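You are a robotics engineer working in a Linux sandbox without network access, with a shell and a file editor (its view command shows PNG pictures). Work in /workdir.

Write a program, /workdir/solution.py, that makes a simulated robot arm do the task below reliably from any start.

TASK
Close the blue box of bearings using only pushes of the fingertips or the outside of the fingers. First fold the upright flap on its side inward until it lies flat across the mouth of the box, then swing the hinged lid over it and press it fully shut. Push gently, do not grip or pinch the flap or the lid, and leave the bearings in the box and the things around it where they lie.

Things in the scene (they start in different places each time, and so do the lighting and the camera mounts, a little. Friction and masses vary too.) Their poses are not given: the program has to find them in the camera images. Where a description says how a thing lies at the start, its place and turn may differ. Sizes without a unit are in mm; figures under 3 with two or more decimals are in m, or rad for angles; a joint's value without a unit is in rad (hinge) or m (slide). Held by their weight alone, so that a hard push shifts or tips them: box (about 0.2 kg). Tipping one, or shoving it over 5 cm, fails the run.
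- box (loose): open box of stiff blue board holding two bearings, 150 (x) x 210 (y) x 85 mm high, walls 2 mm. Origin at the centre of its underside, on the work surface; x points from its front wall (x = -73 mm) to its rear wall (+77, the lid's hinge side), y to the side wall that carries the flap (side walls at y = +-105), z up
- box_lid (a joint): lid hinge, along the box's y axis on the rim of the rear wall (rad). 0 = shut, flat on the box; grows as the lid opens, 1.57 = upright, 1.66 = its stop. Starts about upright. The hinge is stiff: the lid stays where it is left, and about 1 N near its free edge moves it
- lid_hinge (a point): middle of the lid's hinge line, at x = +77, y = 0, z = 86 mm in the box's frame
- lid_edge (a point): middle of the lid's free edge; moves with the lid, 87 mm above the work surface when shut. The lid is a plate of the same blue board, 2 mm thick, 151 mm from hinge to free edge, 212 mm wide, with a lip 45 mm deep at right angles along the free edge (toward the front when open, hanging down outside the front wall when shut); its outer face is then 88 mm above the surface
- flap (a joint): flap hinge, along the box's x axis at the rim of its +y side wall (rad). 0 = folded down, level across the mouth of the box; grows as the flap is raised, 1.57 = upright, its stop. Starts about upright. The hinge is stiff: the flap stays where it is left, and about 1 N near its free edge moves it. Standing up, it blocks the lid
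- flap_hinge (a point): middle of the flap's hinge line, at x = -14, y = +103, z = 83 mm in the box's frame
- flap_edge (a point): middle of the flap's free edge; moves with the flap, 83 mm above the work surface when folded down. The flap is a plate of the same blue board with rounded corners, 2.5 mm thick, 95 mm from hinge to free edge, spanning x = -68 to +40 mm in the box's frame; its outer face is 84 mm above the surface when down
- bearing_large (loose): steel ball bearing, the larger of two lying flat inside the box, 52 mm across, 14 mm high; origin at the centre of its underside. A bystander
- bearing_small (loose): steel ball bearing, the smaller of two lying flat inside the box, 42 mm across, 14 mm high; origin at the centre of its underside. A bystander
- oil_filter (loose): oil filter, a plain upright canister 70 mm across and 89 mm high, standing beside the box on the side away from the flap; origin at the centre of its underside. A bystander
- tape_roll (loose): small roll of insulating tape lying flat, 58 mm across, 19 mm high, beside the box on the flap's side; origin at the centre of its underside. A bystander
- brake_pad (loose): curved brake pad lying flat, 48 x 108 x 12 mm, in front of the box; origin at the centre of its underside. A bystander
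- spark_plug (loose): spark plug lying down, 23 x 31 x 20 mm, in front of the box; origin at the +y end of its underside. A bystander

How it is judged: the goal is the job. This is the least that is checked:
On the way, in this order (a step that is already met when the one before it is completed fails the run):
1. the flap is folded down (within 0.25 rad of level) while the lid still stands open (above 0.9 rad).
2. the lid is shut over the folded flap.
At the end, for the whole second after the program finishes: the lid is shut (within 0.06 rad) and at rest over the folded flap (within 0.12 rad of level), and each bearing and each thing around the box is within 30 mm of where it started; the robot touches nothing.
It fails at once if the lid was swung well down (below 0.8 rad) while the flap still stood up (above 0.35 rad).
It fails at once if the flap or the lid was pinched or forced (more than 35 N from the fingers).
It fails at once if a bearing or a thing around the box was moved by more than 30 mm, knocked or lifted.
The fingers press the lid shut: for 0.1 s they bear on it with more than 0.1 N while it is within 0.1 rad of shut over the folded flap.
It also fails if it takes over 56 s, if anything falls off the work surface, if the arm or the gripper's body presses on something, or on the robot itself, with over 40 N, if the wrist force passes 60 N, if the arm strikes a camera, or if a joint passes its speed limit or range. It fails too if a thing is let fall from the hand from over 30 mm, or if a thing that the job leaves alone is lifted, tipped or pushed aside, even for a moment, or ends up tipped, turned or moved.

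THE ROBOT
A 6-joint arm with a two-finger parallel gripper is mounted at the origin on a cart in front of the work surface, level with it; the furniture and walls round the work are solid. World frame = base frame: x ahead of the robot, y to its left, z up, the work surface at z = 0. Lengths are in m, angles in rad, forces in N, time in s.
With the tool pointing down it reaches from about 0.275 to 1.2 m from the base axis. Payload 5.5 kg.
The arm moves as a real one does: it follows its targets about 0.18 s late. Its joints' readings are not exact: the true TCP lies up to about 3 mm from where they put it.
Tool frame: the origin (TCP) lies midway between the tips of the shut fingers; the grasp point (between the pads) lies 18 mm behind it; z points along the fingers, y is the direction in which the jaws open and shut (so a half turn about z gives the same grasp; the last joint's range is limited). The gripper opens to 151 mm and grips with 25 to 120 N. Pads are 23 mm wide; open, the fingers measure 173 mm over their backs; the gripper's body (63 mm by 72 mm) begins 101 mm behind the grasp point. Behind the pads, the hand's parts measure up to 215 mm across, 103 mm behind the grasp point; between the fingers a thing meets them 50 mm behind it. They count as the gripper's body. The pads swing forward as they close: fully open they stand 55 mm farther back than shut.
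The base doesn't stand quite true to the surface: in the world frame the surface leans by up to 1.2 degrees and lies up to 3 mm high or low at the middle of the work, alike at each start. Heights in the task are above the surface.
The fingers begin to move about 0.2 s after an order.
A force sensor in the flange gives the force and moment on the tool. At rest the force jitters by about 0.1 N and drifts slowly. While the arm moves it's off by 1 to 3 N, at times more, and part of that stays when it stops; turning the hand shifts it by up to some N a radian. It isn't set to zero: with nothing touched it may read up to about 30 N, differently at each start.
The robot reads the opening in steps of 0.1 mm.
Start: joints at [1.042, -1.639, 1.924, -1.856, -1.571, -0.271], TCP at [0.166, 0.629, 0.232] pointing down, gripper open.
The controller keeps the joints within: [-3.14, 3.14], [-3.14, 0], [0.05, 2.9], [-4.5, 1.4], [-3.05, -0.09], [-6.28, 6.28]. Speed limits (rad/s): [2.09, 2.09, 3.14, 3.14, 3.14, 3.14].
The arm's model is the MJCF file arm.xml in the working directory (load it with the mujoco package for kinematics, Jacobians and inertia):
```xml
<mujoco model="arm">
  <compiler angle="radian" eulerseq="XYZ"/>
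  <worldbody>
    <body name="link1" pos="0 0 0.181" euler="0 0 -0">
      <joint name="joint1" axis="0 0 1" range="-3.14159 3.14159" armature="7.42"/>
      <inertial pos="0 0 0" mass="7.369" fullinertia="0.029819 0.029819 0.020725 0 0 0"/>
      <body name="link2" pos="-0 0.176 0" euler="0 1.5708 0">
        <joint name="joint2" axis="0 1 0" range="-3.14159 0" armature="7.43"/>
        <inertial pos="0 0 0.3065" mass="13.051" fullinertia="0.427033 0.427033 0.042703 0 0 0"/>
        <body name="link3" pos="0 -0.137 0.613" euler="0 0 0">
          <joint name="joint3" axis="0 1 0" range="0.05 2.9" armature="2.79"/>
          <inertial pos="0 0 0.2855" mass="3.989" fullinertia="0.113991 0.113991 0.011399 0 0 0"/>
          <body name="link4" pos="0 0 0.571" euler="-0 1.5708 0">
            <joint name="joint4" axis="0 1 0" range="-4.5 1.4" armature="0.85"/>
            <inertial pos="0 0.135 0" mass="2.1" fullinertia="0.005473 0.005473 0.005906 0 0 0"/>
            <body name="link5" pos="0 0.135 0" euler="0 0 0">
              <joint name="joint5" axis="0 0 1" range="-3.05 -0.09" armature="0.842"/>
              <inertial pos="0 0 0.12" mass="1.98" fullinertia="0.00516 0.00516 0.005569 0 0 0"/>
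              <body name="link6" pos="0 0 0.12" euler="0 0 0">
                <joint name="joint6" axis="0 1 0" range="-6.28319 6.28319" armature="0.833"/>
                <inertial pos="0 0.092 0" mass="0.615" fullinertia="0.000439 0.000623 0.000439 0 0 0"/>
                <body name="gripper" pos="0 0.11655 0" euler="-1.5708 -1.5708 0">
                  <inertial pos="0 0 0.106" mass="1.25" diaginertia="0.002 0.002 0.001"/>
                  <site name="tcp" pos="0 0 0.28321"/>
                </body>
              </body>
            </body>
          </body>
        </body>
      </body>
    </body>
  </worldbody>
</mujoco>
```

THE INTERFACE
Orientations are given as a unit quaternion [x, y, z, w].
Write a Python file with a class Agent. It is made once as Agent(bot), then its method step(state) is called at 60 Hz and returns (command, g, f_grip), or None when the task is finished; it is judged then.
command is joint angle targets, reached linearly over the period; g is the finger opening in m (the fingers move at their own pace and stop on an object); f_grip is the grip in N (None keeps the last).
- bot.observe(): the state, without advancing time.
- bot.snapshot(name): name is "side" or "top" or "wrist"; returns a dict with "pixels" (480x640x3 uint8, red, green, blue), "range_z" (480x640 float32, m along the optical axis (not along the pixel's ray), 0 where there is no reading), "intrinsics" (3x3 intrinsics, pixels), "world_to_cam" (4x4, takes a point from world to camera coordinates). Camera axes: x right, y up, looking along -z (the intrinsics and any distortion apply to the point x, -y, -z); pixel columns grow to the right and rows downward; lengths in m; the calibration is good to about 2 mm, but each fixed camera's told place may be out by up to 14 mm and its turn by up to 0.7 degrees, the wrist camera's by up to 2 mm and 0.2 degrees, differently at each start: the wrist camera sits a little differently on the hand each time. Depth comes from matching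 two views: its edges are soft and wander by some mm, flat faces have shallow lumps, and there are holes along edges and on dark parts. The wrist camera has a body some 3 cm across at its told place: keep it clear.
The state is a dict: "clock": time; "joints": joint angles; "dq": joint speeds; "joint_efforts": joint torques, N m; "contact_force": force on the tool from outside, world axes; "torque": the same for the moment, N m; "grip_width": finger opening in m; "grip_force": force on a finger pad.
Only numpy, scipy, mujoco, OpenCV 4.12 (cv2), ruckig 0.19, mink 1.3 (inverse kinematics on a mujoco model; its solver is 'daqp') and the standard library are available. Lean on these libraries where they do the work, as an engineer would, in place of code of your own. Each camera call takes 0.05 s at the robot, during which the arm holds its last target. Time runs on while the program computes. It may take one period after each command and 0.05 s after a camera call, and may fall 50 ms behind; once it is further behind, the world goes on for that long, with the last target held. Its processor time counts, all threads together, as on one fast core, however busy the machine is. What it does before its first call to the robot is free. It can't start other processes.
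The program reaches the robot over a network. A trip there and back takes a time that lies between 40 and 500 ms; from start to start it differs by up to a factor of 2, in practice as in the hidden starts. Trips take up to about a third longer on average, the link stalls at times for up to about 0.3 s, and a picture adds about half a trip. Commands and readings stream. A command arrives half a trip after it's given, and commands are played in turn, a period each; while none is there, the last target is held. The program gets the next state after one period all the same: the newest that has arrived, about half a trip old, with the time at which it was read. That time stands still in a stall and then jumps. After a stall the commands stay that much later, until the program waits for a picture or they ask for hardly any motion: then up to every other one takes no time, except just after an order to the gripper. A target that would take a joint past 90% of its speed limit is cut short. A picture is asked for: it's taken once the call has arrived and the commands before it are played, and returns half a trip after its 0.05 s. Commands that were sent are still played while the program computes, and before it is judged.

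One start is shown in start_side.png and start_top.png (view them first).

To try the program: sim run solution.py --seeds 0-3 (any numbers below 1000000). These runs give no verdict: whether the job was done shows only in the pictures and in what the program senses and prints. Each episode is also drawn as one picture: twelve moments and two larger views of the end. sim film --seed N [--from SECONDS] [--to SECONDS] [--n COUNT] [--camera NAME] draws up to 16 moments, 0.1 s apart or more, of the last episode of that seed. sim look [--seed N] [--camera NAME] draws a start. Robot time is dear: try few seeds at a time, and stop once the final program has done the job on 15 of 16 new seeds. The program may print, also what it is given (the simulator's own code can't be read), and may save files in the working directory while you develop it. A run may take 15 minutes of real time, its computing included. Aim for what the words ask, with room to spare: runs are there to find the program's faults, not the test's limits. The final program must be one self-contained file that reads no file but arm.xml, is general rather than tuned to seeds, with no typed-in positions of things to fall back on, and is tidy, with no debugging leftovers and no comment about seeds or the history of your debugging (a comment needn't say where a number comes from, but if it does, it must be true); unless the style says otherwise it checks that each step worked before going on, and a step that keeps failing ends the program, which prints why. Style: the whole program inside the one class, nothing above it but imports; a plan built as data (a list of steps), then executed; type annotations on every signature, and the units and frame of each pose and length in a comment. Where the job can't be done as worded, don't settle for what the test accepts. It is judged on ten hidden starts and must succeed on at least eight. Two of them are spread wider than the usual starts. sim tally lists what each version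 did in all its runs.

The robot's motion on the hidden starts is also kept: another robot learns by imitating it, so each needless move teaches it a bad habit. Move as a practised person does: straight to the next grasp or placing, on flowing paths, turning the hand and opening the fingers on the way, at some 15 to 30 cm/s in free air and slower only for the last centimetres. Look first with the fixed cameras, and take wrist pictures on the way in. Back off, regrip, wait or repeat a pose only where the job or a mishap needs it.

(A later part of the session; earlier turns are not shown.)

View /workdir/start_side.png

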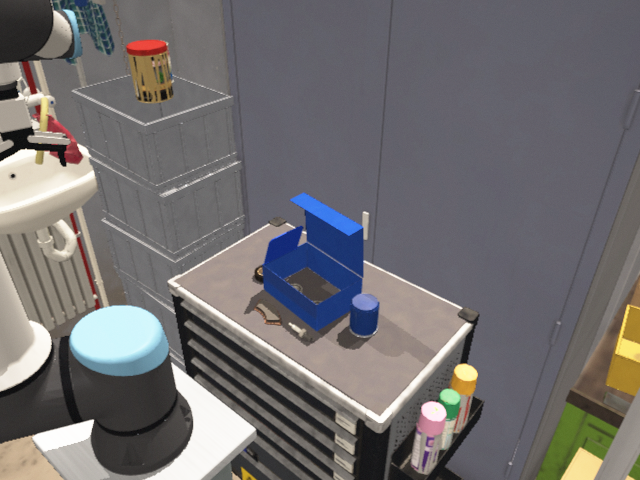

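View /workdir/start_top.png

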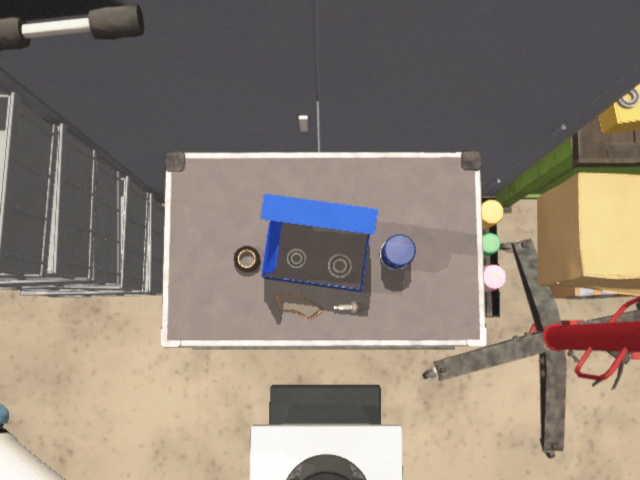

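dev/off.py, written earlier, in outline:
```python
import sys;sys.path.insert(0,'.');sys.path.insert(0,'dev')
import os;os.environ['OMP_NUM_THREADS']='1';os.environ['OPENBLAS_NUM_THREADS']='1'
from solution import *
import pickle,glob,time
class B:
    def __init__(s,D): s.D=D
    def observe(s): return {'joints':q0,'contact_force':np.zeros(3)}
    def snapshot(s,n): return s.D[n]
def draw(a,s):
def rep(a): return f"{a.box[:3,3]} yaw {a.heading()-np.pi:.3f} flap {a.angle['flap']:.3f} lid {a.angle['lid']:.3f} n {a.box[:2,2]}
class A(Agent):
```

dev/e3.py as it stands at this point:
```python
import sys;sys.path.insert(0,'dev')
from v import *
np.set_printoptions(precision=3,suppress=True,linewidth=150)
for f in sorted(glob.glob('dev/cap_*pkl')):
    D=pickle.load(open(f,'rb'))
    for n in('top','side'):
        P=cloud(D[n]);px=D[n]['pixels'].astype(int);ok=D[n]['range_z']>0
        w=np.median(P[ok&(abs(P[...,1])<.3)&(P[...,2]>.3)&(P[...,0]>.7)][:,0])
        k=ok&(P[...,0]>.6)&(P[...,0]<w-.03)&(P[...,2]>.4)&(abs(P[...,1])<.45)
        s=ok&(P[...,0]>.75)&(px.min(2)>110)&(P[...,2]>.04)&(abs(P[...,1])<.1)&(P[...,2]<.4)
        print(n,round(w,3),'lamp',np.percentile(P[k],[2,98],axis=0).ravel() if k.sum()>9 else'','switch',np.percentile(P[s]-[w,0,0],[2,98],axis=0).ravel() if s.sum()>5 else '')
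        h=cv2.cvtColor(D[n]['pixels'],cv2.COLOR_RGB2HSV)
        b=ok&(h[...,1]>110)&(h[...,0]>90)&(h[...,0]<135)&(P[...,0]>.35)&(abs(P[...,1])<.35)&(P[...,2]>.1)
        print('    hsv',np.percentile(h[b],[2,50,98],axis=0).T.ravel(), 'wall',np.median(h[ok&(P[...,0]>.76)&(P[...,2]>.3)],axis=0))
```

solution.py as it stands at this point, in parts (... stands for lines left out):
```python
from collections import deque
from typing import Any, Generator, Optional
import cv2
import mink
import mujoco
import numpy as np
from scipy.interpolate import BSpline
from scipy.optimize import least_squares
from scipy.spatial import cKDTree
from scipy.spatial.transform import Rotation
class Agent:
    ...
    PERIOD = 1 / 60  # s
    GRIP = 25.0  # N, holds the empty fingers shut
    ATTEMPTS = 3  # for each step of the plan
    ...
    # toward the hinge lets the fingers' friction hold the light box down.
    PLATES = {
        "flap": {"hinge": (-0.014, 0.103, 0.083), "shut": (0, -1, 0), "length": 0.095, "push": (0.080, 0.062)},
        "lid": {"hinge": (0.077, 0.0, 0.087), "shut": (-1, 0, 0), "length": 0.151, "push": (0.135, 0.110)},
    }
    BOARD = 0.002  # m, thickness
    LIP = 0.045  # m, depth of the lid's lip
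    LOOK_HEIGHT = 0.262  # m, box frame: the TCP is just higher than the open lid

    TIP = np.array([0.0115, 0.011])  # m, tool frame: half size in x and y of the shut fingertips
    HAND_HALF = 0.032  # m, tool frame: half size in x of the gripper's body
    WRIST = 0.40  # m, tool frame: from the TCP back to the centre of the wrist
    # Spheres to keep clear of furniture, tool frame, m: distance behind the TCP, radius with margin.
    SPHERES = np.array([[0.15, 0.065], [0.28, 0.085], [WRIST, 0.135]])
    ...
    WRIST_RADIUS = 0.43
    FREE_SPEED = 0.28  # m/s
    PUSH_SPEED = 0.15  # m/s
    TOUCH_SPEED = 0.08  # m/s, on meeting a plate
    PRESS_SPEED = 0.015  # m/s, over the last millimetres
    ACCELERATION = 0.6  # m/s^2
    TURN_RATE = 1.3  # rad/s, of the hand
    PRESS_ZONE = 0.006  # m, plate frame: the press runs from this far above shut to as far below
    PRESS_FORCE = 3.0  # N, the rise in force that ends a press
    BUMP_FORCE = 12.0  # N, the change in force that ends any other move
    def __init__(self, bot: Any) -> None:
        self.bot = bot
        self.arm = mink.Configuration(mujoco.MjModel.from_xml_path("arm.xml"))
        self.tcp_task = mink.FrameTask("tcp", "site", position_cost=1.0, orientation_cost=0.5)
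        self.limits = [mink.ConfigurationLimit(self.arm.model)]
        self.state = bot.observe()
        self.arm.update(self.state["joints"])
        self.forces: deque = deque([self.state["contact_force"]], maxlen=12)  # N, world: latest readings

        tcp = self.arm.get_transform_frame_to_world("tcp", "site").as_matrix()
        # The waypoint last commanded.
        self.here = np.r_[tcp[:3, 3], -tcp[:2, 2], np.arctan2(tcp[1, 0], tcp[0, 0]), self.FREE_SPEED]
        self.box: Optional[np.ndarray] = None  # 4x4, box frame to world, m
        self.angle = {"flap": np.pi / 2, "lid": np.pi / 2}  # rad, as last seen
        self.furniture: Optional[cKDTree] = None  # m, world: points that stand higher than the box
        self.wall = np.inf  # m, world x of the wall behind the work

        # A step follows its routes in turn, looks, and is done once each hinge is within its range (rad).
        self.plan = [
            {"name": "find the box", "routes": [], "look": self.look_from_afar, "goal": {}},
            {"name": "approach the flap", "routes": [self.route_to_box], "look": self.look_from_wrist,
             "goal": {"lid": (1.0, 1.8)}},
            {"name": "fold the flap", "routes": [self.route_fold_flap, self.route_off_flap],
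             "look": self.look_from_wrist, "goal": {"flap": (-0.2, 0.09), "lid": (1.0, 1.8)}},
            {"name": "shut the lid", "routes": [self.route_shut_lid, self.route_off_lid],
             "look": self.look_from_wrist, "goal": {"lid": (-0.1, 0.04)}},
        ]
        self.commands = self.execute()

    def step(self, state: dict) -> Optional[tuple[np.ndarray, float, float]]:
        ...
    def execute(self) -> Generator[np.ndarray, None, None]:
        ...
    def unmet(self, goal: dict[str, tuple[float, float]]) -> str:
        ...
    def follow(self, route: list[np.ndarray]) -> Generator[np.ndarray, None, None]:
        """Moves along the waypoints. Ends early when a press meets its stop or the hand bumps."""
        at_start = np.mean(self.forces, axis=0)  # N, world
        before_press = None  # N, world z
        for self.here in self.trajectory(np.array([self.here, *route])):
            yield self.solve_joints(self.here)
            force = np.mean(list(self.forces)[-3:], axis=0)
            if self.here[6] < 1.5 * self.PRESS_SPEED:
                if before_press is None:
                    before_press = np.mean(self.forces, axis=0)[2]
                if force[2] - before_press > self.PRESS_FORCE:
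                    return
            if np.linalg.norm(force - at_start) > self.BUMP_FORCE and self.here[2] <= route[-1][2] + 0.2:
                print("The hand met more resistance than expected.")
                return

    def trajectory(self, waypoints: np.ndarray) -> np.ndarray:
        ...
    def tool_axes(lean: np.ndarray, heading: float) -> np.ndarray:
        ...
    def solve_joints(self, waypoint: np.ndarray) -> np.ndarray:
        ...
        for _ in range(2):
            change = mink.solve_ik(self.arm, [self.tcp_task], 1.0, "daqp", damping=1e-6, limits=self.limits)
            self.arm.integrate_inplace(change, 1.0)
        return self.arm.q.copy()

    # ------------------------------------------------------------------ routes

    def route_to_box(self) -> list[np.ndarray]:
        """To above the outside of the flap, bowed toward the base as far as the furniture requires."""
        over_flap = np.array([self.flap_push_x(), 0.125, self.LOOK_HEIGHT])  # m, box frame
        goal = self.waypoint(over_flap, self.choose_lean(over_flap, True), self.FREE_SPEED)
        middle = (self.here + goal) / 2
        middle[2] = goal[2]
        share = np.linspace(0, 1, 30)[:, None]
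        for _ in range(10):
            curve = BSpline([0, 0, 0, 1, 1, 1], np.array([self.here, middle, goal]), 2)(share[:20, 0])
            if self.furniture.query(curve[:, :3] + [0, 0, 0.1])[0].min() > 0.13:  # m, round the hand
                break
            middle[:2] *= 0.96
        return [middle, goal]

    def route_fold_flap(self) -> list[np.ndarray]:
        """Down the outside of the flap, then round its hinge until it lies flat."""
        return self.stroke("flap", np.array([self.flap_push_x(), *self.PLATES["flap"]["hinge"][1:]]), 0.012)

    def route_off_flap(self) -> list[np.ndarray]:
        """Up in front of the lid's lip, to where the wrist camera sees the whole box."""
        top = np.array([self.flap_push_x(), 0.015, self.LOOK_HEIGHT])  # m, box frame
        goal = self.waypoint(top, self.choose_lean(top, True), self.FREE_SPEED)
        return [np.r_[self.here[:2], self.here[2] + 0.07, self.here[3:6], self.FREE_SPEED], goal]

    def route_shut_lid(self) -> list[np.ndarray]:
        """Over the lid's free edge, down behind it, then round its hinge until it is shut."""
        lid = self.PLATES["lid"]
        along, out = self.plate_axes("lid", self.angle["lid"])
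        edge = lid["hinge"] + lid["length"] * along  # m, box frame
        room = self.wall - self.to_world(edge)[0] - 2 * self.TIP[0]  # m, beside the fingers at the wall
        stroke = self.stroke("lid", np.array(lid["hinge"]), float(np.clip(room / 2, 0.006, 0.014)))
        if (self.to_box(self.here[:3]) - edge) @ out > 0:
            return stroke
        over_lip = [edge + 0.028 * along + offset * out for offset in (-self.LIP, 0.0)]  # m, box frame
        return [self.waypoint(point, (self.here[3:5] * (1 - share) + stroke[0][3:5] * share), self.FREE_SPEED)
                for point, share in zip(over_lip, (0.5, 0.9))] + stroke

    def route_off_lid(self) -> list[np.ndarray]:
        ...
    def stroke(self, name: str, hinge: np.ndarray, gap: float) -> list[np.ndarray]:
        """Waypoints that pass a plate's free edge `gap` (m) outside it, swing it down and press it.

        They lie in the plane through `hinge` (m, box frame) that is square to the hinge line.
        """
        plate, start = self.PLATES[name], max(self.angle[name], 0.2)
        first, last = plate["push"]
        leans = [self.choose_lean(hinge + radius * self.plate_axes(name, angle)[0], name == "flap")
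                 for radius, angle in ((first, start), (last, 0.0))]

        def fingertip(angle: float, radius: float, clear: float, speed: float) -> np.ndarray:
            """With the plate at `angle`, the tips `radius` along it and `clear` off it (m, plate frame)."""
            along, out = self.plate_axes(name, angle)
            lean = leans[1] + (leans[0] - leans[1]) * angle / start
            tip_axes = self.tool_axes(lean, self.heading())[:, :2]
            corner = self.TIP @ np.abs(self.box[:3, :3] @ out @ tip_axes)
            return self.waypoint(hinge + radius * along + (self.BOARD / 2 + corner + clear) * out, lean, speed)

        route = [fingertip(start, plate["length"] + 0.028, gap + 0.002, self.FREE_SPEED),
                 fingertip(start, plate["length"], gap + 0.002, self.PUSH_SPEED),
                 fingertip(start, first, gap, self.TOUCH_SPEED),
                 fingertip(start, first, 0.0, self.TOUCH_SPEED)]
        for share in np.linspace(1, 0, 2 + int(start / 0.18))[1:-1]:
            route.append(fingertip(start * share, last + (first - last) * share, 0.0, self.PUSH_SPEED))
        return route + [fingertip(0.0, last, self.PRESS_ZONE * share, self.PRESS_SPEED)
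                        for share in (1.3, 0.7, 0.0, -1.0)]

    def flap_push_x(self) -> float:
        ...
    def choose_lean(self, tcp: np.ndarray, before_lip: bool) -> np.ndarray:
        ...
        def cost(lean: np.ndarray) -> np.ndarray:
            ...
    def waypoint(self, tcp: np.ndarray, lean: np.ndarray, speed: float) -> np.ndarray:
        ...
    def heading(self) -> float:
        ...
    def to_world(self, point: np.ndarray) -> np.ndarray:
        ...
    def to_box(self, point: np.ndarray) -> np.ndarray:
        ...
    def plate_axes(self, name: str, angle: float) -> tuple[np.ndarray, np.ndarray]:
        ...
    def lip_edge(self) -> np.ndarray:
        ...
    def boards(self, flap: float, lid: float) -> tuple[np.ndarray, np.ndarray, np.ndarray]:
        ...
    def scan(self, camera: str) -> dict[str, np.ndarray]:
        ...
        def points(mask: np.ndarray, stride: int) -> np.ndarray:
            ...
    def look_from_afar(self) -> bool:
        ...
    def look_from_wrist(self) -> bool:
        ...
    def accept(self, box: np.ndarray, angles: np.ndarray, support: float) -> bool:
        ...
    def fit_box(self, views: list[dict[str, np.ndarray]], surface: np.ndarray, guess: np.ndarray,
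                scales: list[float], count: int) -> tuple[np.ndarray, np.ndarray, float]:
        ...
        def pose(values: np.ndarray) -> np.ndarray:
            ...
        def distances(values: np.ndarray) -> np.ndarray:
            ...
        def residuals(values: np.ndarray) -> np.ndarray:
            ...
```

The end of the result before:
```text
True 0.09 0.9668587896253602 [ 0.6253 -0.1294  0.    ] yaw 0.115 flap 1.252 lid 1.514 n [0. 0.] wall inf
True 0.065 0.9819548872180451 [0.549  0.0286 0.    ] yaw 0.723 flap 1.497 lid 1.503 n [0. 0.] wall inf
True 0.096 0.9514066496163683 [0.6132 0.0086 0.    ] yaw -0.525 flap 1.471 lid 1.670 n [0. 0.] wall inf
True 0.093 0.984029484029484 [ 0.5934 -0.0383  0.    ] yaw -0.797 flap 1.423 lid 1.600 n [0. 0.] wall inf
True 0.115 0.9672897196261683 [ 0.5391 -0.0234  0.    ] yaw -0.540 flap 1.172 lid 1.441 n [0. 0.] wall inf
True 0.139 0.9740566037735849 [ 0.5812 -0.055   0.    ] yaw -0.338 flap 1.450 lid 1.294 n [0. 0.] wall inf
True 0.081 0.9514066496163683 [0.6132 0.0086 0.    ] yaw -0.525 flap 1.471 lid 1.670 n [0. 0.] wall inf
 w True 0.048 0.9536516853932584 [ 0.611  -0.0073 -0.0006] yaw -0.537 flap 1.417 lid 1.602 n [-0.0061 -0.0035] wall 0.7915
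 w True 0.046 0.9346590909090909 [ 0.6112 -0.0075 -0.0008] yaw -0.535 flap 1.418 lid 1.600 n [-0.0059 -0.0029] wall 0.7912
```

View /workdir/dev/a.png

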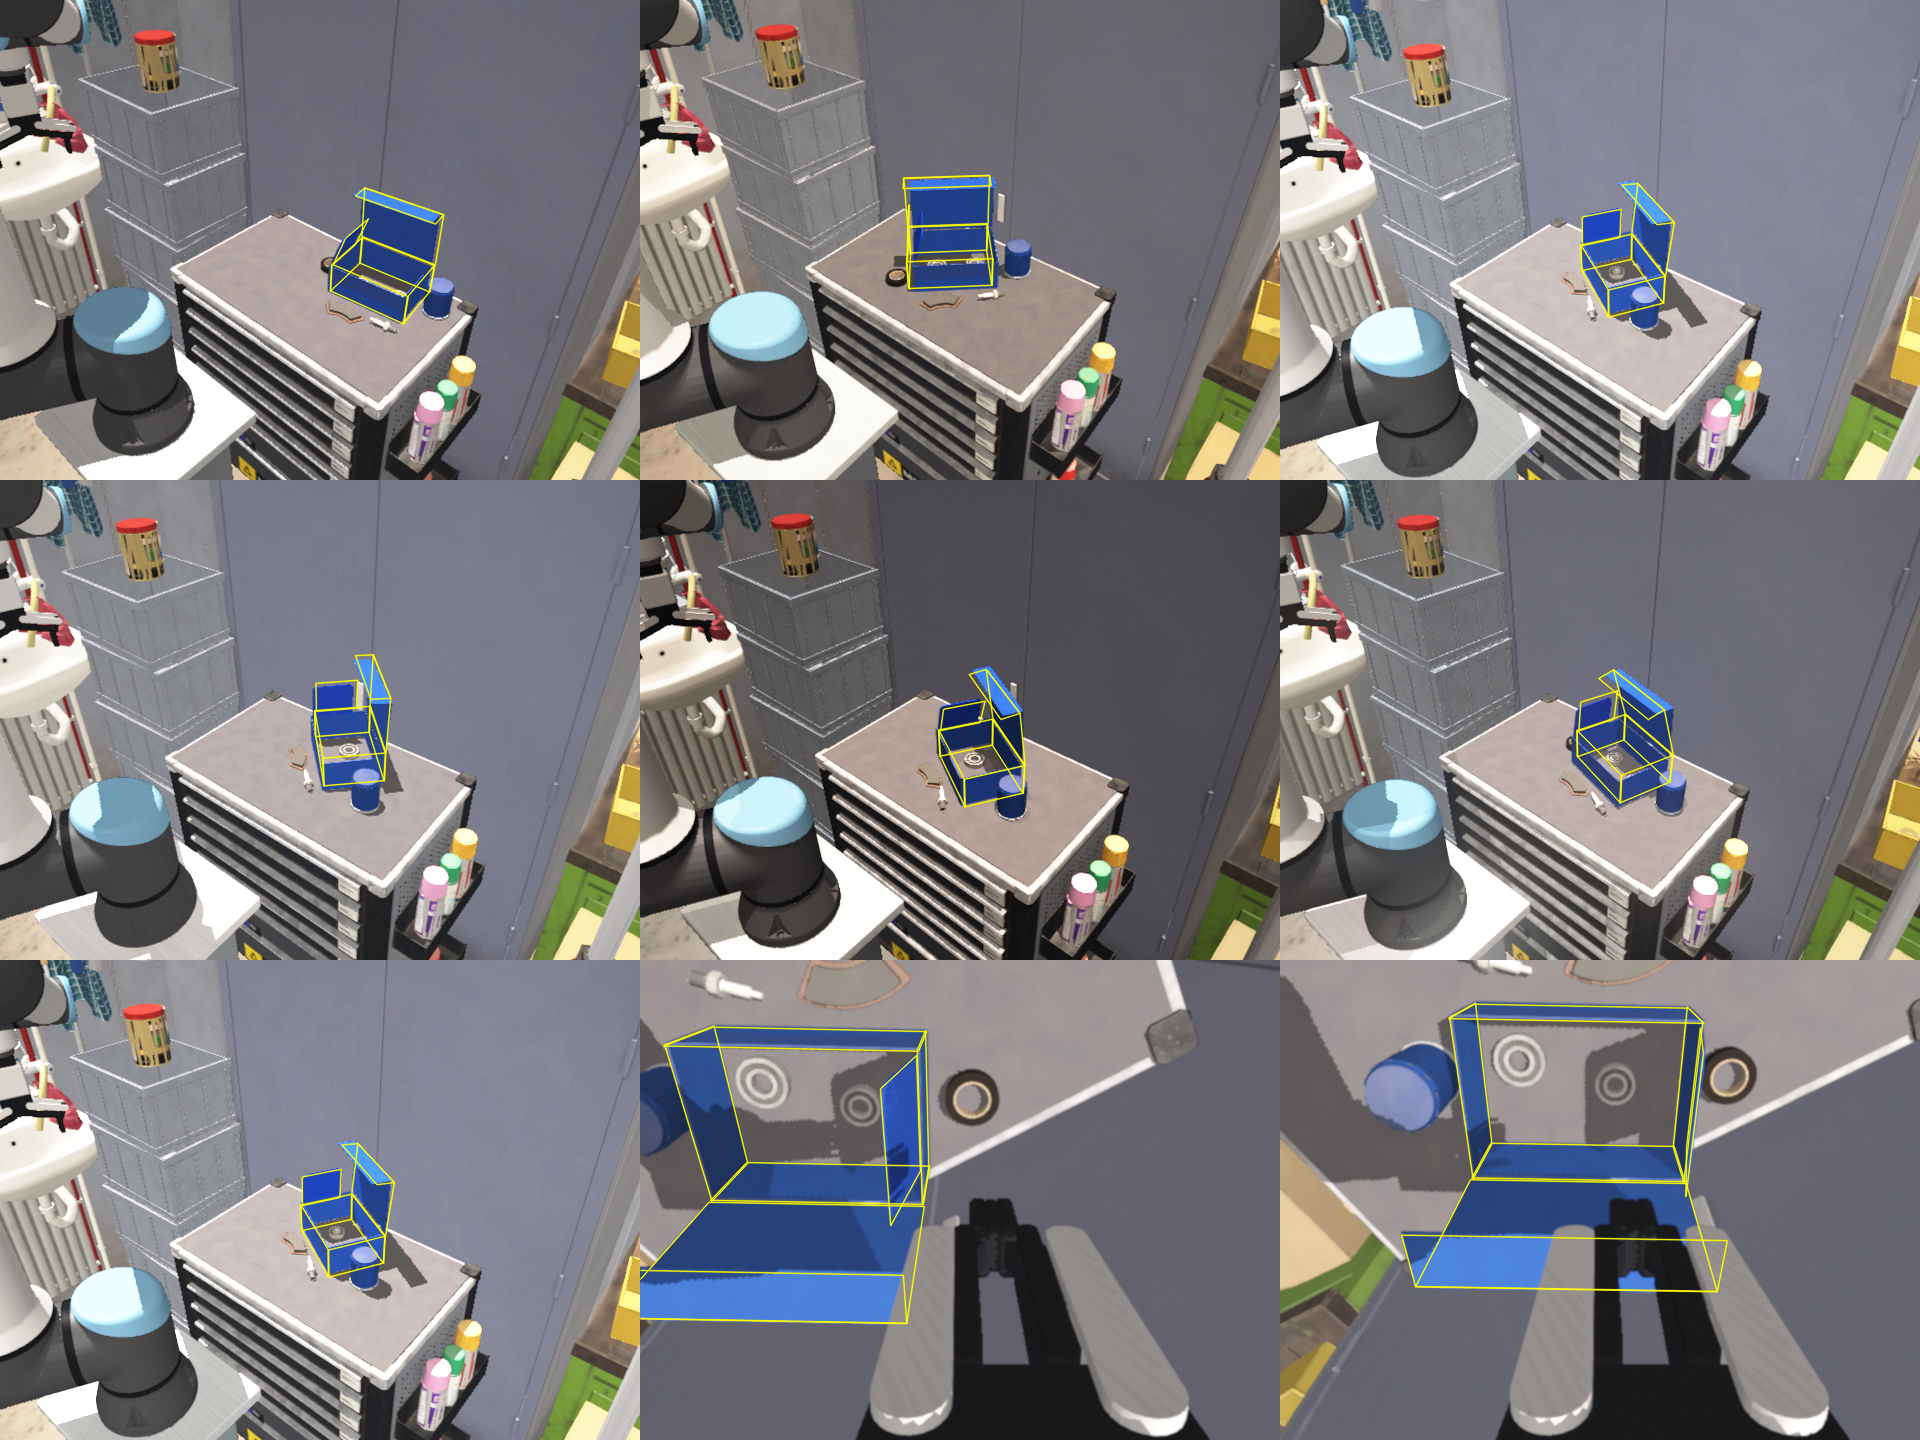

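```bash
cd /workdir; python - <<'E'
s=open('solution.py').read()
s=s.replace('''        at_start = np.mean(self.forces, axis=0)  # N, world
        before_press = None  # N, world z
        for self.here in self.trajectory(np.array([self.here, *route])):
            yield self.solve_joints(self.here)
            force = np.mean(list(self.forces)[-3:], axis=0)
''','''        is_push = route[-1][6] == self.PRESS_SPEED
        at_start = np.mean(self.forces, axis=0)  # N, world
        before_press = None  # N, world z
        for self.here in self.trajectory(np.array([self.here, *route])):
            yield self.solve_joints(self.here)
            if not is_push:
                continue
            force = np.mean(list(self.forces)[-3:], axis=0)
''').replace(" and self.here[2] <= route[-1][2] + 0.2:",":")
open('solution.py','w').write(s)
E
cat > dev/kin.py <<'E'
from off import *
D=pickle.load(open(sorted(glob.glob('dev/cap_*pkl'))[0],'rb'))
def hand():
    P=[]
    for z in np.arange(0,.2,.003):
        hx,hy=(.0115,.011) if z<.036 else (.02,.034) if z<.119 else (.032,.036)
        for t in np.linspace(-1,1,7): P+=[(hx,t*hy,-z),(-hx,t*hy,-z),(t*hx,hy,-z),(t*hx,-hy,-z)]
    return np.array(P)
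H=hand()
def dist(a,P,idx):
    c,ax,h=(v[idx] for v in a.boards(a.angle['flap'],a.angle['lid']))
    l=ax@a.to_box(P).T-ax@c[:,:,None];return np.sqrt((np.maximum(abs(l)-h[:,:,None],0)**2).sum(1)).min()-.001
for x,y,yaw,fl,ld in [(.55,0,0,1.5,1.55),(.543,.043,.73,1.5,1.5),(.47,.08,.8,1.57,1.4),(.46,-.1,.8,1.3,1.35),(.46,-.15,0,1.3,1.35),(.46,0.1,0,1.57,1.4),(.65,.1,0,1.57,1.66),(.63,.1,-.8,1.57,1.6),(.61,.15,-1.1,1.57,1.4),(.63,.15,.8,1.2,1.6),(.5,-.2,-.8,1.2,1.6),(.5,0,1.1,1.5,1.5),(.65,.2,0,1.57,1.6)]:
    a=A(B(D));a.look_from_afar();a.box=np.eye(4);a.box[:3,:3]=Rotation.from_euler('z',yaw).as_matrix();a.box[:2,3]=x,y;a.angle={'flap':fl,'lid':ld};a.wall=.787
    print('---',x,y,yaw,fl,ld);qp=q0
    for r in(a.route_to_box,a.route_fold_flap,a.route_off_flap,a.route_shut_lid,a.route_off_lid):
        t=time.time();R=r();t=time.time()-t;Q=[qp];el=9;fu=9;wl=9;lid=9;hook=9;ln=0;cr=9
        for q in a.follow(R):
            Q.append(q);d=a.arm.data;el=min(el,d.xpos[3][0],d.xpos[3][0]-.137*np.sin(q[0]))
            fu=min(fu,a.furniture.query(d.xpos[6])[0]);P=H@d.site_xmat[0].reshape(3,3).T+d.site_xpos[0];wl=min(wl,.787-P[:,0].max());ln=max(ln,np.linalg.norm(a.here[3:5]))
            cr=min(cr,a.furniture.query(d.site_xpos[0]+[0,0,.1])[0])
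            if r.__name__ in('route_fold_flap','route_off_flap'): lid=min(lid,dist(a,P,[5,6]))
            if r.__name__=='route_fold_flap' and a.to_box(a.here[:3])[2]>.083+.085*np.sin(fl)+.0115*np.cos(fl)+.01: hook=min(hook,dist(a,P,[4]))
            if r.__name__=='route_shut_lid':
                al,_=a.plate_axes('lid',ld)
                if (a.to_box(a.here[:3])-a.PLATES['lid']['hinge'])@al>.143: hook=min(hook,dist(a,P,[5,6]))
        qp=Q[-1];v=abs(np.diff(Q,axis=0)).max(0)*60/[2.09,2.09,3.14,3.14,3.14,3.14]
        print(f'{r.__name__:16} plan {t:.3f} T {len(Q)/60:.2f} v {v.max():.2f} elbow {el:.3f} wristfurn {fu:.3f} handfurn {cr:.3f} wall {wl:.3f} lid {lid:.3f} hook {hook:.4f} lean {ln:.2f}',a.here[3:5]@a.box[:2,:2])
        if r.__name__=='route_fold_flap':a.angle['flap']=0
E
python dev/kin.py
```

```text
--- 0.55 0 0 1.5 1.55
route_to_box     plan 0.002 T 2.72 v 0.45 elbow -0.281 wristfurn 0.244 handfurn 0.193 wall 0.242 lid 9.000 hook 9.0000 lean 0.12 [-0.12  0.  ]
route_fold_flap  plan 0.004 T 2.62 v 0.15 elbow -0.209 wristfurn 0.244 handfurn 0.255 wall 0.242 lid 0.033 hook 0.0134 lean 0.12 [-0.12  0.  ]
route_off_flap   plan 0.001 T 1.58 v 0.17 elbow -0.207 wristfurn 0.300 handfurn 0.254 wall 0.242 lid 0.033 hook 9.0000 lean 0.12 [-0.12  0.  ]
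route_shut_lid   plan 0.004 T 3.72 v 0.24 elbow -0.206 wristfurn 0.188 handfurn 0.134 wall 0.118 lid 9.000 hook 0.0138 lean 0.12 [-0.12  0.  ]
route_off_lid    plan 0.000 T 1.22 v 0.14 elbow -0.190 wristfurn 0.315 handfurn 0.269 wall 0.253 lid 9.000 hook 9.0000 lean 0.12 [-0.12  0.  ]
--- 0.543 0.043 0.73 1.5 1.5
route_to_box     plan 0.005 T 2.57 v 0.62 elbow -0.329 wristfurn 0.310 handfurn 0.223 wall 0.306 lid 9.000 hook 9.0000 lean 0.08 [-0.0805 -0.0227]
route_fold_flap  plan 0.007 T 2.62 v 0.18 elbow -0.282 wristfurn 0.310 handfurn 0.305 wall 0.255 lid 0.031 hook 0.0134 lean 0.12 [-0.12 -0.  ]
route_off_flap   plan 0.001 T 1.58 v 0.16 elbow -0.210 wristfurn 0.311 handfurn 0.270 wall 0.238 lid 0.032 hook 9.0000 lean 0.12 [-0.12 -0.  ]
route_shut_lid   plan 0.004 T 3.67 v 0.21 elbow -0.210 wristfurn 0.198 handfurn 0.173 wall 0.137 lid 9.000 hook 0.0145 lean 0.12 [-0.12 -0.  ]
route_off_lid    plan 0.000 T 1.22 v 0.13 elbow -0.176 wristfurn 0.300 handfurn 0.269 wall 0.232 lid 9.000 hook 9.0000 lean 0.12 [-0.12 -0.  ]
--- 0.47 0.08 0.8 1.57 1.4
route_to_box     plan 0.007 T 2.48 v 0.63 elbow -0.325 wristfurn 0.308 handfurn 0.248 wall 0.361 lid 9.000 hook 9.0000 lean 0.14 [ 0.0911 -0.1122]
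route_fold_flap  plan 0.014 T 2.67 v 0.16 elbow -0.295 wristfurn 0.309 handfurn 0.384 wall 0.318 lid 0.017 hook 0.0134 lean 0.14 [-0.024  -0.0784]
route_off_flap   plan 0.005 T 1.58 v 0.14 elbow -0.264 wristfurn 0.332 handfurn 0.353 wall 0.310 lid 0.020 hook 9.0000 lean 0.08 [-0.0591 -0.0551]
route_shut_lid   plan 0.007 T 3.58 v 0.21 elbow -0.264 wristfurn 0.247 handfurn 0.257 wall 0.224 lid 9.000 hook 0.0147 lean 0.12 [-0.0914 -0.0265]
route_off_lid    plan 0.000 T 1.22 v 0.14 elbow -0.244 wristfurn 0.355 handfurn 0.341 wall 0.297 lid 9.000 hook 9.0000 lean 0.10 [-0.0914 -0.0265]
--- 0.46 -0.1 0.8 1.3 1.35
route_to_box     plan 0.008 T 2.98 v 0.64 elbow -0.381 wristfurn 0.374 handfurn 0.266 wall 0.365 lid 9.000 hook 9.0000 lean 0.25 [ 0.018  -0.2492]
route_fold_flap  plan 0.012 T 2.57 v 0.19 elbow -0.204 wristfurn 0.374 handfurn 0.398 wall 0.337 lid 0.024 hook 0.0132 lean 0.25 [-0.0814 -0.091 ]
route_off_flap   plan 0.004 T 1.58 v 0.13 elbow -0.176 wristfurn 0.383 handfurn 0.370 wall 0.329 lid 0.025 hook 9.0000 lean 0.12 [-0.1054 -0.0369]
route_shut_lid   plan 0.004 T 3.52 v 0.26 elbow -0.183 wristfurn 0.309 handfurn 0.275 wall 0.239 lid 9.000 hook 0.0148 lean 0.12 [-0.12  0.  ]
route_off_lid    plan 0.000 T 1.22 v 0.13 elbow -0.164 wristfurn 0.380 handfurn 0.350 wall 0.312 lid 9.000 hook 9.0000 lean 0.12 [-0.12  0.  ]
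--- 0.46 -0.15 0 1.3 1.35
route_to_box     plan 0.006 T 2.98 v 0.48 elbow -0.357 wristfurn 0.346 handfurn 0.247 wall 0.335 lid 9.000 hook 9.0000 lean 0.04 [ 0.04   -0.0111]
route_fold_flap  plan 0.013 T 2.57 v 0.14 elbow -0.244 wristfurn 0.362 handfurn 0.372 wall 0.335 lid 0.015 hook 0.0133 lean 0.04 [-0.002  -0.0354]
route_off_flap   plan 0.005 T 1.58 v 0.15 elbow -0.186 wristfurn 0.372 handfurn 0.374 wall 0.343 lid 0.015 hook 9.0000 lean 0.04 [-0.0236 -0.0358]
route_shut_lid   plan 0.007 T 3.53 v 0.15 elbow -0.184 wristfurn 0.303 handfurn 0.254 wall 0.238 lid 9.000 hook 0.0148 lean 0.12 [-0.0687 -0.0203]
route_off_lid    plan 0.000 T 1.22 v 0.14 elbow -0.165 wristfurn 0.384 handfurn 0.360 wall 0.336 lid 9.000 hook 9.0000 lean 0.07 [-0.0687 -0.0203]
--- 0.46 0.1 0 1.57 1.4
route_to_box     plan 0.001 T 2.20 v 0.55 elbow -0.317 wristfurn 0.333 handfurn 0.209 wall 0.353 lid 9.000 hook 9.0000 lean 0.12 [-0.12  0.  ]
route_fold_flap  plan 0.011 T 2.67 v 0.16 elbow -0.310 wristfurn 0.333 handfurn 0.315 wall 0.343 lid 0.022 hook 0.0135 lean 0.12 [-0.0396  0.0307]
route_off_flap   plan 0.005 T 1.58 v 0.18 elbow -0.289 wristfurn 0.307 handfurn 0.365 wall 0.340 lid 0.022 hook 9.0000 lean 0.05 [-0.0178  0.0319]
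route_shut_lid   plan 0.008 T 3.58 v 0.15 elbow -0.289 wristfurn 0.249 handfurn 0.245 wall 0.230 lid 9.000 hook 0.0147 lean 0.12 [-0.0295  0.0239]
route_off_lid    plan 0.000 T 1.22 v 0.14 elbow -0.266 wristfurn 0.337 handfurn 0.358 wall 0.332 lid 9.000 hook 9.0000 lean 0.04 [-0.0295  0.0239]
--- 0.65 0.1 0 1.57 1.66
route_to_box     plan 0.003 T 2.68 v 0.42 elbow -0.210 wristfurn 0.135 handfurn 0.134 wall 0.143 lid 9.000 hook 9.0000 lean 0.13 [-0.1291  0.0002]
route_fold_flap  plan 0.004 T 2.67 v 0.14 elbow -0.092 wristfurn 0.135 handfurn 0.152 wall 0.142 lid 0.049 hook 0.0135 lean 0.13 [-0.12  0.  ]
route_off_flap   plan 0.001 T 1.58 v 0.16 elbow -0.103 wristfurn 0.166 handfurn 0.155 wall 0.142 lid 0.049 hook 9.0000 lean 0.12 [-0.12  0.  ]
route_shut_lid   plan 0.007 T 3.85 v 0.17 elbow -0.102 wristfurn 0.110 handfurn 0.023 wall 0.008 lid 9.000 hook 0.0086 lean 0.21 [-0.12  0.  ]
route_off_lid    plan 0.000 T 1.22 v 0.13 elbow -0.084 wristfurn 0.213 handfurn 0.169 wall 0.153 lid 9.000 hook 9.0000 lean 0.12 [-0.12  0.  ]
--- 0.63 0.1 -0.8 1.57 1.6
route_to_box     plan 0.008 T 2.95 v 0.26 elbow -0.202 wristfurn 0.134 handfurn 0.081 wall 0.055 lid 9.000 hook 9.0000 lean 0.32 [-0.3097 -0.0678]
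route_fold_flap  plan 0.007 T 2.67 v 0.16 elbow -0.051 wristfurn 0.116 handfurn 0.073 wall 0.044 lid 0.040 hook 0.0135 lean 0.31 [-0.12 -0.  ]
route_off_flap   plan 0.001 T 1.58 v 0.16 elbow -0.084 wristfurn 0.136 handfurn 0.145 wall 0.105 lid 0.040 hook 9.0000 lean 0.12 [-0.12 -0.  ]
route_shut_lid   plan 0.004 T 3.80 v 0.16 elbow -0.084 wristfurn 0.119 handfurn 0.077 wall 0.043 lid 9.000 hook 0.0131 lean 0.12 [-0.12 -0.  ]
route_off_lid    plan 0.000 T 1.22 v 0.12 elbow -0.072 wristfurn 0.204 handfurn 0.177 wall 0.142 lid 9.000 hook 9.0000 lean 0.12 [-0.12 -0.  ]
--- 0.61 0.15 -1.1 1.57 1.4
route_to_box     plan 0.007 T 2.87 v 0.24 elbow -0.220 wristfurn 0.133 handfurn 0.083 wall 0.057 lid 9.000 hook 9.0000 lean 0.27 [-0.1932 -0.1951]
route_fold_flap  plan 0.006 T 2.67 v 0.22 elbow -0.052 wristfurn 0.118 handfurn 0.082 wall 0.045 lid 0.032 hook 0.0135 lean 0.27 [-0.12 -0.  ]
route_off_flap   plan 0.003 T 1.58 v 0.15 elbow -0.093 wristfurn 0.135 handfurn 0.159 wall 0.120 lid 0.032 hook 9.0000 lean 0.13 [-0.1275 -0.0104]
route_shut_lid   plan 0.004 T 3.58 v 0.20 elbow -0.093 wristfurn 0.126 handfurn 0.137 wall 0.101 lid 9.000 hook 0.0147 lean 0.13 [-0.12 -0.  ]
route_off_lid    plan 0.000 T 1.22 v 0.12 elbow -0.069 wristfurn 0.194 handfurn 0.185 wall 0.152 lid 9.000 hook 9.0000 lean 0.12 [-0.12 -0.  ]
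--- 0.63 0.15 0.8 1.2 1.6
route_to_box     plan 0.001 T 2.50 v 0.59 elbow -0.254 wristfurn 0.217 handfurn 0.169 wall 0.224 lid 9.000 hook 9.0000 lean 0.12 [-0.12  0.  ]
route_fold_flap  plan 0.004 T 2.58 v 0.13 elbow -0.186 wristfurn 0.215 handfurn 0.205 wall 0.163 lid 0.040 hook 0.0131 lean 0.12 [-0.12  0.  ]
route_off_flap   plan 0.001 T 1.58 v 0.16 elbow -0.116 wristfurn 0.176 handfurn 0.178 wall 0.145 lid 0.040 hook 9.0000 lean 0.12 [-0.12  0.  ]
route_shut_lid   plan 0.006 T 3.80 v 0.17 elbow -0.115 wristfurn 0.090 handfurn 0.079 wall 0.047 lid 9.000 hook 0.0123 lean 0.18 [-0.12  0.  ]
route_off_lid    plan 0.000 T 1.22 v 0.13 elbow -0.083 wristfurn 0.209 handfurn 0.176 wall 0.142 lid 9.000 hook 9.0000 lean 0.12 [-0.12  0.  ]
--- 0.5 -0.2 -0.8 1.2 1.6
route_to_box     plan 0.002 T 3.47 v 0.31 elbow -0.306 wristfurn 0.253 handfurn 0.211 wall 0.175 lid 9.000 hook 9.0000 lean 0.12 [-0.12 -0.  ]
route_fold_flap  plan 0.004 T 2.58 v 0.12 elbow -0.130 wristfurn 0.253 handfurn 0.212 wall 0.175 lid 0.040 hook 0.0131 lean 0.12 [-0.12 -0.  ]
route_off_flap   plan 0.001 T 1.58 v 0.17 elbow -0.158 wristfurn 0.304 handfurn 0.278 wall 0.235 lid 0.040 hook 9.0000 lean 0.12 [-0.12 -0.  ]
route_shut_lid   plan 0.005 T 3.80 v 0.22 elbow -0.157 wristfurn 0.245 handfurn 0.207 wall 0.173 lid 9.000 hook 0.0131 lean 0.12 [-0.12 -0.  ]
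route_off_lid    plan 0.000 T 1.22 v 0.14 elbow -0.147 wristfurn 0.339 handfurn 0.308 wall 0.272 lid 9.000 hook 9.0000 lean 0.12 [-0.12 -0.  ]
--- 0.5 0 1.1 1.5 1.5
route_to_box     plan 0.006 T 2.75 v 0.68 elbow -0.353 wristfurn 0.342 handfurn 0.251 wall 0.339 lid 9.000 hook 9.0000 lean 0.17 [-0.0409 -0.1694]
route_fold_flap  plan 0.009 T 2.62 v 0.18 elbow -0.258 wristfurn 0.345 handfurn 0.342 wall 0.295 lid 0.030 hook 0.0134 lean 0.17 [-0.12  0.  ]
route_off_flap   plan 0.001 T 1.58 v 0.15 elbow -0.211 wristfurn 0.339 handfurn 0.312 wall 0.273 lid 0.032 hook 9.0000 lean 0.12 [-0.12  0.  ]
route_shut_lid   plan 0.004 T 3.67 v 0.27 elbow -0.209 wristfurn 0.257 handfurn 0.240 wall 0.204 lid 9.000 hook 0.0145 lean 0.12 [-0.12  0.  ]
route_off_lid    plan 0.000 T 1.22 v 0.13 elbow -0.175 wristfurn 0.321 handfurn 0.300 wall 0.262 lid 9.000 hook 9.0000 lean 0.12 [-0.12  0.  ]
--- 0.65 0.2 0 1.57 1.6
route_to_box     plan 0.004 T 2.50 v 0.45 elbow -0.225 wristfurn 0.135 handfurn 0.140 wall 0.145 lid 9.000 hook 9.0000 lean 0.15 [-0.1524 -0.0059]
route_fold_flap  plan 0.004 T 2.67 v 0.11 elbow -0.081 wristfurn 0.135 handfurn 0.152 wall 0.142 lid 0.040 hook 0.0135 lean 0.15 [-0.12  0.  ]
route_off_flap   plan 0.003 T 1.58 v 0.15 elbow -0.093 wristfurn 0.135 handfurn 0.154 wall 0.142 lid 0.040 hook 9.0000 lean 0.13 [-0.1287 -0.0005]
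route_shut_lid   plan 0.008 T 3.80 v 0.13 elbow -0.093 wristfurn 0.090 handfurn 0.028 wall 0.016 lid 9.000 hook 0.0112 lean 0.24 [-0.12  0.  ]
route_off_lid    plan 0.000 T 1.22 v 0.12 elbow -0.070 wristfurn 0.197 handfurn 0.162 wall 0.153 lid 9.000 hook 9.0000 lean 0.12 [-0.12  0.  ]
```

```bash
cd /workdir; python - <<'E'
s=open('solution.py').read()
a=s.index('    def route_to_box');b=s.index('    def route_fold_flap')
s=s[:a]+'''    def route_to_box(self) -> list[np.ndarray]:
        """To above the outside of the flap, bowed only as far as the furniture and the elbow require."""
        over_flap = np.array([self.flap_push_x(), 0.125, self.LOOK_HEIGHT])  # m, box frame
        goal = self.waypoint(over_flap, self.choose_lean(over_flap, True), self.FREE_SPEED)

        def via(bow: float) -> np.ndarray:
            """The halfway waypoint, `bow` times as far from the base axis as on the straight way."""
            middle = (self.here + goal) / 2
            return np.r_[bow * middle[:2], goal[2], middle[3:]]

        def cost(bow: float) -> float:
            way = BSpline([0, 0, 0, 1, 1, 1], [self.here, via(bow), goal], 2)(np.linspace(0, 0.7, 15))
            hand_gap = self.furniture.query(way[:, :3] + [0, 0, 0.1])[0].min()  # m
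            wrist_radius = np.linalg.norm(way[:, :2] + self.WRIST * way[:, 3:5], axis=1).min()  # m
            return abs(bow - 1) + 20 * (max(0.13 - hand_gap, 0) + max(self.WRIST_RADIUS + 0.03 - wrist_radius, 0))

        return [via(min(np.linspace(0.7, 1.5, 17), key=cost)), goal]

'''+s[b:]
s=s.replace('''        leans = [self.choose_lean(hinge + radius * self.plate_axes(name, angle)[0], name == "flap")
                 for radius, angle in ((first, start), (last, 0.0))]
''','''        entry = plate["length"] + self.EDGE_CLEARANCE  # m, plate frame
        ends = (np.array([entry, gap + self.TIP[0]]) @ self.plate_axes(name, start),
                last * self.plate_axes(name, 0.0)[0])  # m, box frame: from the hinge to the TCP
        leans = [self.choose_lean(hinge + end, name == "flap") for end in ends]
''').replace('plate["length"] + 0.028, gap','entry, gap').replace("edge + 0.028 * along","edge + self.EDGE_CLEARANCE * along")
s=s.replace('''    LOOK_HEIGHT''','''    EDGE_CLEARANCE = 0.028  # m, plate frame: how far beyond a free edge the TCP passes it
    LOOK_HEIGHT''',1)
s=s.replace("np.array([self.here, *route])","np.array([np.r_[self.here[:6], route[0][6]], *route])")
open('solution.py','w').write(s)
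E
python dev/kin.py | awk '/---/||/to_box/||/shut_lid/||/fold/' | cut -c1-135
cat > dev/wrap.py <<'E'

import pickle,os
_Base=Agent
class _Bot:
    def __init__(s,b): s.b=b;s.shots=[]
    def observe(s): return s.b.observe()
    def snapshot(s,n): x=s.b.snapshot(n);s.shots.append((n,x));return x
class Agent(_Base):
    def __init__(s,bot):
        s.log=[];s.fits=[];s.nr=0;super().__init__(_Bot(bot))
    def accept(s,b,an,sup):
        print(f"t {s.state['clock']:.2f} box {(b[:3,3]*1000).round(1)} yaw {np.arctan2(b[1,0],b[0,0]):.3f} flap {an[0]:.3f} lid {an[1]:.3f} sup {sup:.2f} n {b[:2,2].round(4)} wall {s.wall:.3f}")
        s.fits.append((b,an));return super().accept(b,an,sup)
    def follow(s,r):
        s.nr+=1;yield from super().follow(r)
        if r[-1][6]==s.PRESS_SPEED: print(f"  press ended t {s.state['clock']:.2f}, {1000*(s.here[2]-r[-2][2]):.1f} mm above nominal")
    def step(s,st):
        r=super().step(st);s.log.append((st,s.here.copy(),s.nr))
        if r is None: pickle.dump(dict(log=s.log,shots=s.bot.shots,fits=s.fits),open(f'/workdir/dev/r_{len(os.listdir("/workdir/dev")):03d}.pkl','wb'))
        return r
E
cat > dev/go.sh <<'E'
cat solution.py dev/wrap.py > dev/dbg.py; sim run dev/dbg.py --seeds $1
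E
```

```text
--- 0.55 0 0 1.5 1.55
route_to_box     plan 0.008 T 2.72 v 0.45 elbow -0.281 wristfurn 0.244 handfurn 0.193 wall 0.242 lid 9.000 hook 9.0000 lean 0.12 [-0.12
route_fold_flap  plan 0.007 T 2.62 v 0.15 elbow -0.209 wristfurn 0.244 handfurn 0.255 wall 0.242 lid 0.033 hook 0.0134 lean 0.12 [-0.12
route_shut_lid   plan 0.004 T 3.72 v 0.24 elbow -0.206 wristfurn 0.188 handfurn 0.134 wall 0.118 lid 9.000 hook 0.0138 lean 0.12 [-0.12
--- 0.543 0.043 0.73 1.5 1.5
route_to_box     plan 0.007 T 2.60 v 0.58 elbow -0.294 wristfurn 0.304 handfurn 0.181 wall 0.306 lid 9.000 hook 9.0000 lean 0.08 [-0.08
route_fold_flap  plan 0.007 T 2.62 v 0.16 elbow -0.280 wristfurn 0.310 handfurn 0.305 wall 0.255 lid 0.031 hook 0.0134 lean 0.12 [-0.12
route_shut_lid   plan 0.004 T 3.67 v 0.21 elbow -0.210 wristfurn 0.198 handfurn 0.173 wall 0.137 lid 9.000 hook 0.0145 lean 0.12 [-0.12
--- 0.47 0.08 0.8 1.57 1.4
route_to_box     plan 0.012 T 2.50 v 0.63 elbow -0.303 wristfurn 0.308 handfurn 0.222 wall 0.361 lid 9.000 hook 9.0000 lean 0.14 [ 0.09
route_fold_flap  plan 0.015 T 2.67 v 0.15 elbow -0.291 wristfurn 0.309 handfurn 0.384 wall 0.318 lid 0.017 hook 0.0135 lean 0.15 [-0.02
route_shut_lid   plan 0.007 T 3.58 v 0.21 elbow -0.264 wristfurn 0.247 handfurn 0.257 wall 0.224 lid 9.000 hook 0.0147 lean 0.12 [-0.09
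--- 0.46 -0.1 0.8 1.3 1.35
route_to_box     plan 0.012 T 3.07 v 0.57 elbow -0.301 wristfurn 0.316 handfurn 0.199 wall 0.364 lid 9.000 hook 9.0000 lean 0.25 [ 0.01
route_fold_flap  plan 0.013 T 2.57 v 0.18 elbow -0.204 wristfurn 0.369 handfurn 0.398 wall 0.335 lid 0.023 hook 0.0132 lean 0.25 [-0.08
route_shut_lid   plan 0.004 T 3.52 v 0.26 elbow -0.183 wristfurn 0.309 handfurn 0.275 wall 0.239 lid 9.000 hook 0.0148 lean 0.12 [-0.12
--- 0.46 -0.15 0 1.3 1.35
route_to_box     plan 0.009 T 3.08 v 0.42 elbow -0.280 wristfurn 0.294 handfurn 0.173 wall 0.331 lid 9.000 hook 9.0000 lean 0.04 [ 0.04
route_fold_flap  plan 0.016 T 2.57 v 0.15 elbow -0.244 wristfurn 0.360 handfurn 0.372 wall 0.335 lid 0.014 hook 0.0133 lean 0.04 [-0.00
route_shut_lid   plan 0.008 T 3.53 v 0.15 elbow -0.184 wristfurn 0.303 handfurn 0.254 wall 0.238 lid 9.000 hook 0.0148 lean 0.12 [-0.06
--- 0.46 0.1 0 1.57 1.4
route_to_box     plan 0.006 T 2.20 v 0.55 elbow -0.317 wristfurn 0.333 handfurn 0.209 wall 0.353 lid 9.000 hook 9.0000 lean 0.12 [-0.12
route_fold_flap  plan 0.008 T 2.67 v 0.16 elbow -0.310 wristfurn 0.334 handfurn 0.315 wall 0.343 lid 0.022 hook 0.0135 lean 0.12 [-0.03
route_shut_lid   plan 0.009 T 3.58 v 0.15 elbow -0.289 wristfurn 0.249 handfurn 0.245 wall 0.230 lid 9.000 hook 0.0147 lean 0.12 [-0.02
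--- 0.65 0.1 0 1.57 1.66
route_to_box     plan 0.005 T 2.68 v 0.42 elbow -0.210 wristfurn 0.135 handfurn 0.134 wall 0.143 lid 9.000 hook 9.0000 lean 0.13 [-0.12
route_fold_flap  plan 0.004 T 2.67 v 0.14 elbow -0.092 wristfurn 0.135 handfurn 0.152 wall 0.142 lid 0.049 hook 0.0135 lean 0.13 [-0.12
route_shut_lid   plan 0.009 T 3.85 v 0.14 elbow -0.102 wristfurn 0.128 handfurn 0.024 wall 0.009 lid 9.000 hook 0.0077 lean 0.26 [-0.12
--- 0.63 0.1 -0.8 1.57 1.6
route_to_box     plan 0.010 T 2.95 v 0.26 elbow -0.205 wristfurn 0.134 handfurn 0.081 wall 0.055 lid 9.000 hook 9.0000 lean 0.32 [-0.30
route_fold_flap  plan 0.008 T 2.67 v 0.14 elbow -0.051 wristfurn 0.130 handfurn 0.072 wall 0.047 lid 0.042 hook 0.0135 lean 0.32 [-0.12
route_shut_lid   plan 0.005 T 3.80 v 0.16 elbow -0.084 wristfurn 0.123 handfurn 0.077 wall 0.044 lid 9.000 hook 0.0130 lean 0.13 [-0.12
--- 0.61 0.15 -1.1 1.57 1.4
route_to_box     plan 0.008 T 2.87 v 0.24 elbow -0.216 wristfurn 0.133 handfurn 0.083 wall 0.057 lid 9.000 hook 9.0000 lean 0.27 [-0.19
route_fold_flap  plan 0.009 T 2.67 v 0.17 elbow -0.052 wristfurn 0.128 handfurn 0.082 wall 0.047 lid 0.032 hook 0.0135 lean 0.27 [-0.12
route_shut_lid   plan 0.006 T 3.58 v 0.21 elbow -0.093 wristfurn 0.131 handfurn 0.137 wall 0.103 lid 9.000 hook 0.0147 lean 0.13 [-0.12
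--- 0.63 0.15 0.8 1.2 1.6
route_to_box     plan 0.004 T 2.50 v 0.59 elbow -0.254 wristfurn 0.217 handfurn 0.169 wall 0.224 lid 9.000 hook 9.0000 lean 0.12 [-0.12
route_fold_flap  plan 0.004 T 2.58 v 0.13 elbow -0.186 wristfurn 0.215 handfurn 0.205 wall 0.163 lid 0.040 hook 0.0131 lean 0.12 [-0.12
route_shut_lid   plan 0.009 T 3.80 v 0.17 elbow -0.115 wristfurn 0.137 handfurn 0.079 wall 0.052 lid 9.000 hook 0.0099 lean 0.31 [-0.12
--- 0.5 -0.2 -0.8 1.2 1.6
route_to_box     plan 0.005 T 3.47 v 0.30 elbow -0.282 wristfurn 0.253 handfurn 0.199 wall 0.175 lid 9.000 hook 9.0000 lean 0.12 [-0.12
route_fold_flap  plan 0.004 T 2.58 v 0.12 elbow -0.130 wristfurn 0.253 handfurn 0.212 wall 0.175 lid 0.040 hook 0.0131 lean 0.12 [-0.12
route_shut_lid   plan 0.004 T 3.80 v 0.22 elbow -0.157 wristfurn 0.245 handfurn 0.207 wall 0.173 lid 9.000 hook 0.0131 lean 0.12 [-0.12
--- 0.5 0 1.1 1.5 1.5
route_to_box     plan 0.009 T 2.92 v 0.62 elbow -0.284 wristfurn 0.300 handfurn 0.185 wall 0.339 lid 9.000 hook 9.0000 lean 0.17 [-0.04
route_fold_flap  plan 0.009 T 2.62 v 0.17 elbow -0.249 wristfurn 0.336 handfurn 0.342 wall 0.294 lid 0.029 hook 0.0133 lean 0.17 [-0.12
route_shut_lid   plan 0.004 T 3.67 v 0.27 elbow -0.209 wristfurn 0.257 handfurn 0.240 wall 0.204 lid 9.000 hook 0.0145 lean 0.12 [-0.12
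--- 0.65 0.2 0 1.57 1.6
route_to_box     plan 0.006 T 2.50 v 0.45 elbow -0.225 wristfurn 0.135 handfurn 0.140 wall 0.145 lid 9.000 hook 9.0000 lean 0.15 [-0.15
route_fold_flap  plan 0.004 T 2.67 v 0.11 elbow -0.081 wristfurn 0.135 handfurn 0.152 wall 0.142 lid 0.040 hook 0.0135 lean 0.15 [-0.12
route_shut_lid   plan 0.007 T 3.80 v 0.19 elbow -0.093 wristfurn 0.125 handfurn 0.028 wall 0.016 lid 9.000 hook 0.0100 lean 0.34 [-0.12
```

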